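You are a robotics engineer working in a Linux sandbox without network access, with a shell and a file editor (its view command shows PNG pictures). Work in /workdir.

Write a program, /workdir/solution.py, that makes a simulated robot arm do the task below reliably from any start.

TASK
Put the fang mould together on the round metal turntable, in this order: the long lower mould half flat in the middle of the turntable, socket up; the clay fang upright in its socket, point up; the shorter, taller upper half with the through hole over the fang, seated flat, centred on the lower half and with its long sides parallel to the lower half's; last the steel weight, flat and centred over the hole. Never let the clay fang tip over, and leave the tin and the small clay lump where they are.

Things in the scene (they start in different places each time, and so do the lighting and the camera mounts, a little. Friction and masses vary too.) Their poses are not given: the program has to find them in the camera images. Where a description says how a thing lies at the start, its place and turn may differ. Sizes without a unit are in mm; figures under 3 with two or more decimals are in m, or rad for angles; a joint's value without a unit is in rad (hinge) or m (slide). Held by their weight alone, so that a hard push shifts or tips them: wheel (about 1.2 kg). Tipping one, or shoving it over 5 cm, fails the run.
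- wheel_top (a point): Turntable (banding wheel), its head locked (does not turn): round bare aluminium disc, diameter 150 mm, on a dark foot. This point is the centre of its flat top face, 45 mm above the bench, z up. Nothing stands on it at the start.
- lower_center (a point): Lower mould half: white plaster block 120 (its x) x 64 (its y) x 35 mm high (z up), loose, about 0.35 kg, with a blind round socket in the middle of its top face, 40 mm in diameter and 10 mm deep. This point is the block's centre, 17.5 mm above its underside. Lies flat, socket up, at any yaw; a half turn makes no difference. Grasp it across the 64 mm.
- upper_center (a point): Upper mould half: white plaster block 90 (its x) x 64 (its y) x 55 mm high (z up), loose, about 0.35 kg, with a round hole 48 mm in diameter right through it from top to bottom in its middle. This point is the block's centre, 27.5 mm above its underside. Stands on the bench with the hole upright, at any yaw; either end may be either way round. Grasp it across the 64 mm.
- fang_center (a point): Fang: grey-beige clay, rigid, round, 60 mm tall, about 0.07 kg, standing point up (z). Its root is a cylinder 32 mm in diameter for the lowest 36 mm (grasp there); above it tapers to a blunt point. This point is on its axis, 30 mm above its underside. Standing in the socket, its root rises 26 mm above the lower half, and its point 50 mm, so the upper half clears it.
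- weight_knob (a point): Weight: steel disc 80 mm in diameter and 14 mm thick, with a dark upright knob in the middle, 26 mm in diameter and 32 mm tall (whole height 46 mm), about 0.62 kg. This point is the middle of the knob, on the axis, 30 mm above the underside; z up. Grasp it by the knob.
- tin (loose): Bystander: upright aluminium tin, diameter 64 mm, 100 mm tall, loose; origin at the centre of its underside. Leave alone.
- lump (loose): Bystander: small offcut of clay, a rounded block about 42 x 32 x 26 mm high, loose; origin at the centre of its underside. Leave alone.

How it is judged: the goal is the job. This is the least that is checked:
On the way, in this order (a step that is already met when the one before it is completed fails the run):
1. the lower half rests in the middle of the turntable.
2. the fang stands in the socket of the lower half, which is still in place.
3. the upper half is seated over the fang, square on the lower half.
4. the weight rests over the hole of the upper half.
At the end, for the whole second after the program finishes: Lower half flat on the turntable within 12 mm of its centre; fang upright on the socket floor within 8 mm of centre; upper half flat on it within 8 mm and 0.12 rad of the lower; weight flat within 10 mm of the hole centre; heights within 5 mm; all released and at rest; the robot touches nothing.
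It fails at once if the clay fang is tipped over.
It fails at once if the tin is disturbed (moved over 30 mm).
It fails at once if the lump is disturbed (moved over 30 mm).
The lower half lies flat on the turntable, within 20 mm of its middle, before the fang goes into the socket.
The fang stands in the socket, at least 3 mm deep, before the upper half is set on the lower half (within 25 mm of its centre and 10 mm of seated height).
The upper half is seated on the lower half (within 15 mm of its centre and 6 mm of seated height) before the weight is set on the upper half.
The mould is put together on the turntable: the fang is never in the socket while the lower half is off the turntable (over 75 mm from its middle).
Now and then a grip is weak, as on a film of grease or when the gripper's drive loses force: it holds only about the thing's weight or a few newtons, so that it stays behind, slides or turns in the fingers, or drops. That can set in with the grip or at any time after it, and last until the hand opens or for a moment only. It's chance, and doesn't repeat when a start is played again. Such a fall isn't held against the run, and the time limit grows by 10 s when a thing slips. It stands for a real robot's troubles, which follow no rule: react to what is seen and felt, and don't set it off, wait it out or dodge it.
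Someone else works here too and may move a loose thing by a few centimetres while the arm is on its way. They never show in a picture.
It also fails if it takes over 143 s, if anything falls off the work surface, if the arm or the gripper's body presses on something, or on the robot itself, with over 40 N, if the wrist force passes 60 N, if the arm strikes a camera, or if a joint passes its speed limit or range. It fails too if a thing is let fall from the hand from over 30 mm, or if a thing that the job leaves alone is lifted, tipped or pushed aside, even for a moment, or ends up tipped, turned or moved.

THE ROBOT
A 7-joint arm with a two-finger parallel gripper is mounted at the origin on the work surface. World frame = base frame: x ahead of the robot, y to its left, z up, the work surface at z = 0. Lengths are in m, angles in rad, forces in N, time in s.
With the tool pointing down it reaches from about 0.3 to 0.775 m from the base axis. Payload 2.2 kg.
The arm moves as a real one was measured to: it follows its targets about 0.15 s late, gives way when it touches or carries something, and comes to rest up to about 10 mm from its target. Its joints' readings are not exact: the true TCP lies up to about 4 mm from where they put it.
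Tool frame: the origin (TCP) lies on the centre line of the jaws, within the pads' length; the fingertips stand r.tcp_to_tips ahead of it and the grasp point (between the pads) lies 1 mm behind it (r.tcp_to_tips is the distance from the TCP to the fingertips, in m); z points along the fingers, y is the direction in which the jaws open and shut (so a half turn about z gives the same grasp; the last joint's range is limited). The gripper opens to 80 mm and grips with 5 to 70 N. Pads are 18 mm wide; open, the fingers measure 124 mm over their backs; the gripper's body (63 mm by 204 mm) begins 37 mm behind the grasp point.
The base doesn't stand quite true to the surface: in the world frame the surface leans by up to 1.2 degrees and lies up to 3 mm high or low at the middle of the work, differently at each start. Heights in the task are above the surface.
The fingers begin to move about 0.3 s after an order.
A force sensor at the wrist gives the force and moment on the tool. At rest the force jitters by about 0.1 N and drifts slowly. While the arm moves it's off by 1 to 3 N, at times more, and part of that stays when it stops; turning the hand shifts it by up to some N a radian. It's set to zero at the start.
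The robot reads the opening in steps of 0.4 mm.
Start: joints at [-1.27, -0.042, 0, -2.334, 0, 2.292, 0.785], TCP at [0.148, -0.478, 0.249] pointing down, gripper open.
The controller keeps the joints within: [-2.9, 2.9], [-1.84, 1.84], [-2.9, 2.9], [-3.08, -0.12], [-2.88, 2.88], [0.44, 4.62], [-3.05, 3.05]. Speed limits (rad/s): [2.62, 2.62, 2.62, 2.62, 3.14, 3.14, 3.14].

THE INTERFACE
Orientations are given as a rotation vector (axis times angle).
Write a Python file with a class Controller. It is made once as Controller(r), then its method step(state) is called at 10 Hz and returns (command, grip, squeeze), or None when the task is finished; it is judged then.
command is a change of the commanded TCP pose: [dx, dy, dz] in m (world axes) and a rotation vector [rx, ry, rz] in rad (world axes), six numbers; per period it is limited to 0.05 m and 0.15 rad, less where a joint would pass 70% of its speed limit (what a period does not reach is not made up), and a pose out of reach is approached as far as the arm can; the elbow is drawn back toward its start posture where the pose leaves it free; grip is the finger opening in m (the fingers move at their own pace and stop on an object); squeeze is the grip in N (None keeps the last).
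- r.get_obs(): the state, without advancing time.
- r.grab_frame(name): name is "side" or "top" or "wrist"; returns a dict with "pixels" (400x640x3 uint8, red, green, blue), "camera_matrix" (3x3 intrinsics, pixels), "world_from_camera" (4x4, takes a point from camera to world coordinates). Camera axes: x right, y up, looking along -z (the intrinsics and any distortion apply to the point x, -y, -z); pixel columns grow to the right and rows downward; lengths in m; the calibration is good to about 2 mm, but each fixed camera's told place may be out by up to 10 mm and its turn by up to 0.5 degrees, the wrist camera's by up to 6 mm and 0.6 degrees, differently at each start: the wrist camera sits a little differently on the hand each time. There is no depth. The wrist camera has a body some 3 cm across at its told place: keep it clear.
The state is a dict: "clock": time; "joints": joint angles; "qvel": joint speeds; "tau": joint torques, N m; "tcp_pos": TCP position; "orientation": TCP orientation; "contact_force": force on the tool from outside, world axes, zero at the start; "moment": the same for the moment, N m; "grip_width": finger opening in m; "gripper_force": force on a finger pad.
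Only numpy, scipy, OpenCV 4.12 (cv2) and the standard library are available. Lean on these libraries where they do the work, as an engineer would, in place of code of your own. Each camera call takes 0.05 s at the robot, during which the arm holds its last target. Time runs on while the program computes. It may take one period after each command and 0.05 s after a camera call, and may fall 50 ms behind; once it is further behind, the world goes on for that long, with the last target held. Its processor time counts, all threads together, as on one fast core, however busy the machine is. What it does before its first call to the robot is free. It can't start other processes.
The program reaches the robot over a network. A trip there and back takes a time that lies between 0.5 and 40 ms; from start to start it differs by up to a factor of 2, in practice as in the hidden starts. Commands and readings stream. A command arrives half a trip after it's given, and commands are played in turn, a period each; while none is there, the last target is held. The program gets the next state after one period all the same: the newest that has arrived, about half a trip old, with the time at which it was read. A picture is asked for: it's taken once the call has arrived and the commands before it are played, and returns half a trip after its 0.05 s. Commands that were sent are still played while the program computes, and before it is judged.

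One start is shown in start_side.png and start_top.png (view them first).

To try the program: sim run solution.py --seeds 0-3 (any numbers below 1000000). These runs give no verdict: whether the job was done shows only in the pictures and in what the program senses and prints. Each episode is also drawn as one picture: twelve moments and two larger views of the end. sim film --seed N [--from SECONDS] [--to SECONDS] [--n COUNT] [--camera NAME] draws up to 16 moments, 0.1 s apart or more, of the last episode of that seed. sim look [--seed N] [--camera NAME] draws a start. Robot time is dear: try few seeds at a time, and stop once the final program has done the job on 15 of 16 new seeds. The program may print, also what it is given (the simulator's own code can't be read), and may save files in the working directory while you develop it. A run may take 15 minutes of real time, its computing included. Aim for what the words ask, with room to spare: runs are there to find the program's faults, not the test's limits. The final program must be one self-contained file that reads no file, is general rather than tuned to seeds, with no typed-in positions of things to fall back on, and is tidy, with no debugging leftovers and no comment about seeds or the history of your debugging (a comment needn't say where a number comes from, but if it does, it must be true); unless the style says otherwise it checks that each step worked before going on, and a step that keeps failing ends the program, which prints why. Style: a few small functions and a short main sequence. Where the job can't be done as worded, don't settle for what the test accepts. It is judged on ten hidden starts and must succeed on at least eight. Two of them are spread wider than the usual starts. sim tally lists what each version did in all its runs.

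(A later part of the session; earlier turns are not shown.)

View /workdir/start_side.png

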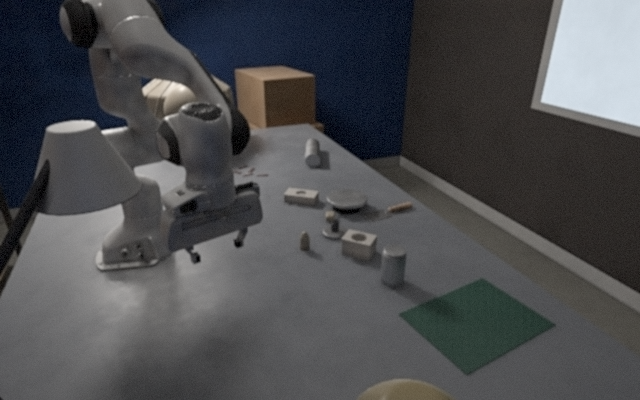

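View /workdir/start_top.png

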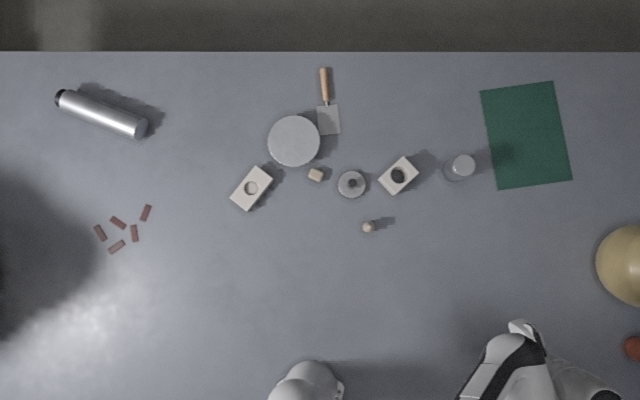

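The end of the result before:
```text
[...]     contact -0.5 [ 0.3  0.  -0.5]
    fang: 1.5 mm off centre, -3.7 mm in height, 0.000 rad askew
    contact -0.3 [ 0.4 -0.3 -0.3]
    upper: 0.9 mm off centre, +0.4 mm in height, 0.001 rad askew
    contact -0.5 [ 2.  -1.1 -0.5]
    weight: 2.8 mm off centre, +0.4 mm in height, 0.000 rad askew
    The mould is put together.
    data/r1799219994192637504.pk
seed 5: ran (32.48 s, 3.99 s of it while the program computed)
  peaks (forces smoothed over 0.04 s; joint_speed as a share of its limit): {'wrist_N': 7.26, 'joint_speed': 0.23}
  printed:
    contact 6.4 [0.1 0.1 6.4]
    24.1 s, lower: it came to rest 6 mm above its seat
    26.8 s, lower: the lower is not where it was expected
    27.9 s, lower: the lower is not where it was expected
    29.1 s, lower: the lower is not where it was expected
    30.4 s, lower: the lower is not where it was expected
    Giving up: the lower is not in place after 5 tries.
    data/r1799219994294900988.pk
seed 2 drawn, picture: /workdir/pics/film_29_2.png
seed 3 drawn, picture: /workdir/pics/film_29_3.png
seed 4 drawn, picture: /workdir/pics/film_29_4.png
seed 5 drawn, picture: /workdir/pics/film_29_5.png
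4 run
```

```bash
cd /workdir; python3 an.py log 0988 19 24.5;  python3 an.py fit 0988 0 28; python3 an.py ph 7504
```

View /workdir/m.png

```text
19.1 place.move             z163.0 [-42.9 -18.    4. ] [-1.3 -0.6 -3.6] w63.5 g60 lower
19.2 place.move             z162.5 [-46.3 -23.7   3.5] [-0.8 -1.1 -4.2] w63.5 g60 lower
19.3 place.move             z161.6 [-49.2 -29.9   2.6] [-0.5 -1.9 -2.5] w63.5 g60 lower
19.4 place.move             z160.8 [-51.8 -35.8   1.8] [ 0.1 -1.3 -3.8] w63.5 g60 lower
19.5 place.move             z160.4 [-53.8 -41.4   1.4] [-0.4 -0.3 -3.5] w63.5 g60 lower
19.6 place.move             z160.5 [-55.  -47.    1.5] [-0.1 -1.5 -4.4] w63.5 g60 lower
19.7 place.move             z160.7 [-55.4 -52.7   1.7] [-0.3  0.4 -4.5] w63.5 g60 lower
19.8 place.move             z160.8 [-55.  -58.1   1.8] [ 1.1 -0.7 -4.4] w63.5 g60 lower
19.9 place.move             z160.8 [-53.9 -63.3   1.8] [-0.1 -0.  -3. ] w63.5 g60 lower
20.0 place.move             z160.9 [-52.  -68.2   1.9] [-0.4 -2.8 -3.4] w63.5 g60 lower
20.1 place.move             z160.9 [-49.3 -72.6   1.9] [-2.3 -2.8 -2.5] w63.5 g60 lower
20.2 place.move             z160.9 [-45.9 -76.3   1.9] [ 0.4 -3.1 -4.1] w63.5 g60 lower
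20.3 place.move             z160.8 [-42.  -79.2   1.8] [-0.3 -0.7 -4.9] w63.5 g60 lower
20.4 place.move             z160.8 [-37.7 -81.    1.8] [ 1.  -1.6 -3.6] w63.5 g60 lower
20.5 place.move             z160.7 [-33.2 -81.8   1.7] [-1.1  0.4 -2.5] w63.5 g60 lower
20.6 place.move             z160.6 [-28.6 -81.5   1.6] [ 0.4 -1.  -2.8] w63.5 g60 lower
20.7 place.move             z160.5 [-24.2 -80.1   1.5] [-0.8 -3.9 -4.5] w63.5 g60 lower
20.8 place.move             z160.4 [-20.1 -77.5   1.4] [-0.3 -2.3 -5.9] w63.5 g60 lower
20.9 place.move             z160.3 [-16.3 -74.    1.3] [ 1.2 -2.3 -3.3] w63.5 g60 lower
21.0 place.move             z160.2 [-13.2 -69.3   1.2] [ 0.4 -2.2 -2.8] w63.5 g60 lower
21.1 place.move             z160.0 [-10.7 -63.7   1. ] [-0.7 -2.2 -2.5] w63.5 g60 lower
21.2 place.move             z159.9 [ -8.9 -57.1   0.9] [ 1.2 -1.8 -0.3] w63.5 g60 lower
21.3 place.move             z159.8 [ -7.9 -49.7   0.8] [ 0.4 -0.7 -1.4] w63.5 g60 lower
21.4 place.move             z159.7 [ -7.5 -41.6   0.7] [ 1.2  0.8 -1.7] w63.5 g60 lower
21.5 place.move             z159.5 [ -7.6 -33.2   0.5] [ 0.  -1.4 -3.5] w63.5 g60 lower
21.6 place.move             z159.3 [ -8.  -24.9   0.3] [-1.3  0.3 -2.2] w63.5 g60 lower
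21.7 place.move             z159.6 [ -7.9 -16.    0.6] [-1.1 -1.2 -3. ] w63.5 g60 lower
21.8 place.descend          z160.4 [-6.4 -7.3  3.4] [-0.4 -1.1 -1.9] w63.5 g60 lower
21.9 place.descend          z160.4 [-4.5 -2.2  6.4] [-0.3 -0.3 -3.4] w63.5 g60 lower
22.0 place.descend          z159.4 [-2.2 -1.3 12.4] [-0.8 -1.1 -3.2] w63.5 g60 lower
22.1 place.descend          z157.0 [-0.2 -2.7 20. ] [ 0.4 -1.4 -3.4] w63.5 g60 lower
22.2 place.descend          z152.8 [-0.  -4.  25.8] [ 0.1 -1.3 -2.9] w63.5 g60 lower
22.3 place.descend          z145.6 [-1.9 -4.5 23.6] [-0.7 -0.7 -2.1] w63.5 g60 lower
22.4 place.descend          z135.9 [-4.3 -4.  18.4] [-1.3 -0.5 -2.3] w63.5 g60 lower
22.5 place.descend          z126.4 [-4.5 -2.6 13.2] [-1.4 -1.1 -3.8] w63.5 g60 lower
22.6 place.descend          z119.9 [-2.8 -1.4 10.8] [-0.2 -1.9 -3.8] w63.5 g60 lower
22.7 place.descend          z116.1 [-0.5 -1.1 11.1] [-0.5 -0.9 -3.5] w63.5 g60 lower
22.8 place.descend          z113.0 [ 1.1 -1.3 15.9] [-0.4 -1.4 -3.5] w63.5 g60 lower
22.9 place.descend          z109.5 [ 1.7 -1.4 15. ] [-0.9 -1.5 -3.5] w63.5 g60 lower
23.0 place.descend          z104.7 [ 1.6 -1.  12.3] [-0.5 -1.1 -3.7] w63.5 g60 lower
23.1 place.descend          z98.4 [ 1.  -0.4  8.1] [-0.1 -1.3 -4.6] w63.5 g60 lower
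23.2 place.descend          z93.8 [0.6 0.1 5.9] [-1.2 -0.9 -4.1] w63.5 g60 lower
23.3 place.descend.pause    z91.8 [0.8 0.4 3.9] [-1.2 -1.4 -4.2] w63.5 g60 lower
23.4 place.descend.pause    z90.9 [1.  0.3 3.1] [-0.7 -1.4 -3.1] w63.5 g60 lower
23.5 place.descend.pause    z89.9 [1.2 0.1 2. ] [-1.  -1.2 -3.2] w63.5 g60 lower
23.6 place.descend          z89.4 [1.2 0.  5.5] [-0.7 -1.6 -3.4] w63.5 g60 lower
23.8 place.descend          z89.3 [ 1.   0.4 10.4] [-0.8 -1.7 -3.7] w63.5 g60 lower
23.9 place.descend          z88.7 [ 0.9  0.5 14.7] [-0.4 -1.3 -3.7] w63.5 g60 lower
23.9 place.descend          z85.7 [ 0.5  0.4 15.1] [-1.5 -1.6 -2.5] w63.5 g60 lower
24.1 place.descend          z80.2 [-0.   0.1 12.3] [-0.8 -1.5 -2.9] w63.5 g60 lower
24.1 recover.grip           z77.0 [0.1 0.1 9.2] [-3.9 -3.5  5.8] w63.5 g60 
24.2 recover.grip           z77.1 [0.2 0.2 9.2] [-1.5 -1.7  6.4] w63.5 g60 
24.4 recover.grip           z77.0 [0.2 0.2 9.2] [-1.8 -2.   6.8] w63.5 g60 
24.4 recover.grip           z77.0 [0.2 0.2 9.1] [-1.5 -2.   7.1] w63.5 g60 
8.6 wheel   q0.99 [602.2 267.9   5.7] yaw -0.0 pitch 0.1  [1.5 1.6 5.7]
12.4 lower   q0.98 [ 335.5 -301.    -1.7] yaw 18.2 pitch 0.1  [-0.7 -0.5 -1.7]
14.6 lower   q0.83 [ 335.9 -301.1   -2.8] yaw 18.2 pitch -0.0  [ 0.3 -0.2 -1. ]
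17.4 lower   q0.83 [ 334.1 -301.6   15.1] yaw 18.9 pitch 3.3 held [-1.3 -0.5  2.3]
23.6 lower   q0.82 [603.3 267.9  69.4] yaw 23.5 pitch 0.1 held [-0.  -0.2 -0.2]
26.8 lower   q0.54 [578.9 249.9   7.6] yaw 23.8 pitch 0.0  [ 2.  -0.8  7.6]
27.9 lower   q0.56 [577.5 249.    5.9] yaw 23.8 pitch -0.0  [ 0.7 -0.5  5.9]
0.1 move                      z248.3 [-2.5 -1.   0.4] [-0.   0.   0.1] w80.5 g0 
5.7 pause                     z203.1 [-5.9 -5.2  3.1] [ 2.1 -0.5  0.9] w80.1 g0 
6.0 pick.move                 z200.0 [-3.2 -1.1  0. ] [ 1.  -0.5 -0.2] w80.1 g0 
7.9 pick.pause                z199.1 [-5.3  0.3 -0.9] [3.1 1.  0.1] w80.1 g0 
8.2 pick.descend              z198.5 [2.5 0.8 2.5] [ 1.8 -0.9 -0.3] w80.1 g0 
9.7 pick.descend.pause        z74.9 [ 0.6 -0.5  5.8] [ 1.9 -0.4  0.6] w80.1 g0 
10.0 pick.descend              z69.9 [-0.9 -0.5  4.8] [ 1.3 -0.4  0.3] w80.1 g0 
11.0 pick.descend.pause        z33.8 [ 0.7 -0.2  5. ] [1.2 0.  0.3] w80.1 g0 
11.3 pick.grip                 z30.3 [ 0.6 -0.2  1.5] [ 1.1 -0.2 -0. ] w80.1 g0 
12.0 pick.lift.rise.move       z30.4 [ 0.8 -0.3  0.2] [0.2 0.2 1.7] w63.5 g60 lower
12.6 pick.pause                z43.7 [ 4.7 -1.8 -5.1] [ 1.5 -0.3 -2.6] w63.5 g60 lower
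12.9 place.rise.move           z48.3 [ 0.5 -0.3 -3.4] [ 0.9 -0.7 -3.3] w63.5 g60 lower
13.9 place.move                z140.5 [ 2.7  0.1 -4.6] [ 1.6 -0.4 -2.5] w63.5 g60 lower
15.5 place.descend             z144.9 [0.1 2.1 3.7] [-0.1 -0.9 -3.6] w63.5 g60 lower
17.0 place.descend.pause       z96.2 [-0.6  0.6  8.8] [ 1.4 -0.4 -3.5] w63.5 g60 lower
17.3 place.descend             z94.0 [ 1.2 -0.9 10.7] [ 0.5 -0.4 -2.6] w63.5 g60 lower
18.3 place.let_go.grip         z77.2 [ 0.6 -0.1 14.5] [-0.3  0.5  2.3] w63.5 g60 
19.0 place.let_go.lift.rise.move z76.4 [ 0.9 -0.  12.6] [ 0.6 -0.7  0.1] w80.1 g0 
19.9 check.rise.move           z104.2 [ 4.1 -1.1 -1.4] [ 1.4 -1.2  0.5] w80.1 g0 
20.8 check.pause               z198.5 [-1.6  1.2 -1.5] [ 0.1 -0.5  0.5] w80.1 g0 
21.1 pick.move                 z206.7 [-5.   0.2  6.7] [ 0.5 -0.4 -0. ] w80.1 g0 
23.6 pick.pause                z196.6 [ 6.2 -7.7 -3.4] [ 1.   0.4 -1. ] w80.1 g0 
23.9 pick.descend              z201.8 [-2.4 -0.5  5.8] [ 1.2 -0.8  0.3] w80.1 g0 
25.6 pick.descend.pause        z87.1 [-0.5 -0.4 12.4] [ 1.  -1.6 -0.8] w69.9 g0 
25.9 pick.descend              z80.9 [-0.2  1.1 10.2] [ 1.1 -0.9  0. ] w69.9 g0 
26.9 pick.descend.pause        z40.5 [ 0.7  0.6 15.5] [ 0.8 -0.2  0.6] w69.9 g0 
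27.2 pick.grip                 z31.5 [0.4 0.3 6.5] [ 1.3 -0.1 -0.1] w69.9 g0 
28.1 pick.lift.rise.move       z31.8 [1.6 0.3 5.4] [ 0.8 -0.5  0.6] w31.4 g35 fang
28.7 pick.pause                z42.3 [ 3.9  0.5 -2.7] [ 0.7 -1.7 -0.3] w31.4 g35 fang
29.0 place.rise.move           z47.8 [ 0.1 -0.8 -0.4] [ 1.2  0.  -0.8] w31.4 g35 fang
30.0 place.move                z146.0 [ 0.1  2.3 -5.8] [ 1.3 -1.4  0.8] w31.4 g35 fang
32.3 place.pause               z153.0 [-1.2  4.5  1.3] [ 0.7 -1.4 -0.8] w31.4 g35 fang
32.6 place.move                z152.9 [-5.6  0.9  1.2] [ 0.3 -0.6 -0.5] w31.4 g35 fang
33.3 place.descend             z156.0 [-11.    6.2   6.3] [ 0.8 -1.3  0.1] w31.4 g35 fang
34.2 place.descend.pause       z131.1 [0.1 0.3 3.2] [ 0.7 -0.7 -1.2] w31.4 g35 fang
34.5 place.descend             z128.0 [ 1.  -0.3  4.1] [ 0.5 -0.4 -1. ] w31.4 g35 fang
35.7 place.let_go.grip         z103.9 [0.3 0.  3.7] [-1.2  1.6  5.9] w31.4 g35 
36.7 place.let_go.lift.rise.move z103.7 [1.  0.2 2.3] [ 0.7 -0.4 -0.1] w79.8 g0 
37.6 check.rise.move           z136.8 [ 0.8 -0.6 -6.3] [ 1.1 -0.1 -0.1] w80.1 g0 
38.3 check.pause               z192.8 [ 0.7 -0.1 -7.2] [ 1.  -0.8 -0.2] w80.1 g0 
38.6 pick.move                 z202.9 [-3.6  0.1  2.9] [ 0.8 -0.5 -0.2] w80.1 g0 
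40.8 pick.pause                z200.0 [-2.4 -8.   0. ] [-0.9  0.2 -0.7] w80.1 g0 
41.1 pick.descend              z200.7 [-2.2  0.   4.7] [-0.2 -0.  -0.3] w80.1 g0 
42.4 pick.descend.pause        z93.9 [ 0.5 -0.2  9. ] [-0.6  0.5 -0.5] w80.1 g0 
42.6 pick.descend              z85.4 [2.6 1.3 4.5] [ 0.5 -0.2  0.1] w80.1 g0 
43.8 pick.descend.pause        z46.0 [0.6 0.  5.5] [ 0.7  0.3 -0.2] w80.1 g0 
44.1 pick.grip                 z43.2 [ 0.2 -0.1  2.7] [ 0.3 -0.   0.2] w80.1 g0 
44.8 pick.lift.rise.move       z43.2 [ 0.4 -0.4  1.4] [-1.1  0.2  2.6] w63.5 g60 upper
45.4 pick.pause                z53.0 [ 4.1 -0.3 -7.5] [ 0.3  0.1 -4.3] w63.5 g60 upper
45.7 place.rise.move           z60.2 [-0.1 -0.1 -3.3] [-0.2  0.3 -4.1] w63.5 g60 upper
46.9 place.move                z200.9 [-3.8  1.5 -5.5] [ 0.2  1.3 -3.3] w63.5 g60 upper
49.0 place.pause               z205.8 [ 3.9  6.  -0.6] [ 1.3 -1.5 -3.9] w63.5 g60 upper
49.3 place.move                z208.9 [-3.5  4.2  2.4] [ 0.9 -0.7 -4.6] w63.5 g60 upper
50.2 place.descend             z207.7 [-12.3   6.6   3.2] [ 1.2 -1.  -5.3] w63.5 g60 upper
51.1 place.descend.pause       z181.7 [0.1 0.1 0.5] [ 1.5 -0.7 -4.4] w63.5 g60 upper
51.4 place.descend             z180.0 [ 1.1 -0.9  2.8] [ 0.7 -0.4 -4.4] w63.5 g60 upper
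53.0 place.let_go.grip         z125.5 [ 0.4 -0.3  6.4] [-0.7  0.1  1.6] w63.5 g60 
53.7 place.let_go.lift.rise.move z125.9 [ 1.7 -0.6  5.6] [ 0.8 -0.3 -0.1] w80.1 g0 
54.6 check.rise.move           z157.5 [ 1.2  0.4 -4.3] [ 0.3 -0.7  0.3] w80.1 g0 
55.2 check.pause               z193.3 [ 1.8 -0.7 -6.7] [ 0.9 -1.6 -0.8] w80.1 g0 
55.5 pick.move                 z203.7 [-2.9  0.3  3.7] [ 0.8 -0.6 -0.9] w80.1 g0 
58.0 pick.pause                z201.0 [-9.9 -6.6  1. ] [ 1.5 -0.2 -0.1] w80.1 g0 
58.3 pick.descend              z199.6 [ 2.7 -3.   3.6] [ 1.9 -0.9  0.1] w80.1 g0 
60.0 pick.descend.pause        z73.6 [-0.4  0.1  5.2] [ 1.5 -1.  -0.1] w60.1 g0 
60.3 pick.descend              z69.1 [-0.2  0.1  4.8] [ 1.5 -0.3 -0. ] w60.1 g0 
61.5 pick.descend.pause        z34.2 [0.7 0.1 3.3] [ 1.4 -0.8 -0.2] w60.1 g0 
61.8 pick.grip                 z33.3 [0.4 0.1 2.4] [ 1.6 -0.6  0.2] w60.1 g0 
62.7 pick.lift.rise.move       z33.2 [0.5 0.  0.9] [ 1.  -0.8  1. ] w24.9 g60 weight
63.3 pick.pause                z43.7 [ 4.2  0.8 -7.2] [ 1.  -0.5 -6.7] w24.9 g60 weight
63.6 place.rise.move           z49.6 [ 1.6  0.1 -4.1] [ 1.5 -0.3 -5.8] w24.9 g60 weight
64.8 place.move                z205.0 [-2.9  1.5 -4.9] [ 0.9 -0.6 -6. ] w24.9 g60 weight
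67.3 place.pause               z209.6 [ 2.   2.  -0.3] [-0.2 -0.1 -7.6] w24.9 g60 weight
67.6 place.move                z211.2 [-4.4  2.8  1.4] [ 1.1 -0.7 -6.6] w24.9 g60 weight
68.5 place.descend             z210.9 [-12.4   6.2   3.1] [ 1.  -1.5 -6.2] w24.9 g60 weight
69.3 place.descend.pause       z194.4 [-1.9  1.2  0.5] [ 0.5 -0.2 -6.5] w24.9 g60 weight
69.6 place.descend             z192.6 [-0.1 -0.2  2.7] [ 0.8 -1.  -6.9] w24.9 g60 weight
70.6 place.let_go.grip         z171.9 [ 2.  -1.1  5.5] [-1.1  0.9  1.2] w24.9 g60 
71.7 place.let_go.lift.rise.move z172.4 [ 3.2 -1.8  4.8] [ 0.8 -0.5 -0.2] w80.1 g0 
72.6 check.rise.move           z207.8 [-1.7  1.7 -1.2] [ 0.7 -0.   0.2] w80.1 g0 
73.2 check.pause               z242.0 [ 2.9 -0.6 -4.4] [ 1.1 -0.7  1. ] w80.1 g0 
73.5                           z252.0 [-0.7  1.3  5.6] [ 1.2 -0.4  0. ] w80.1 g0
```

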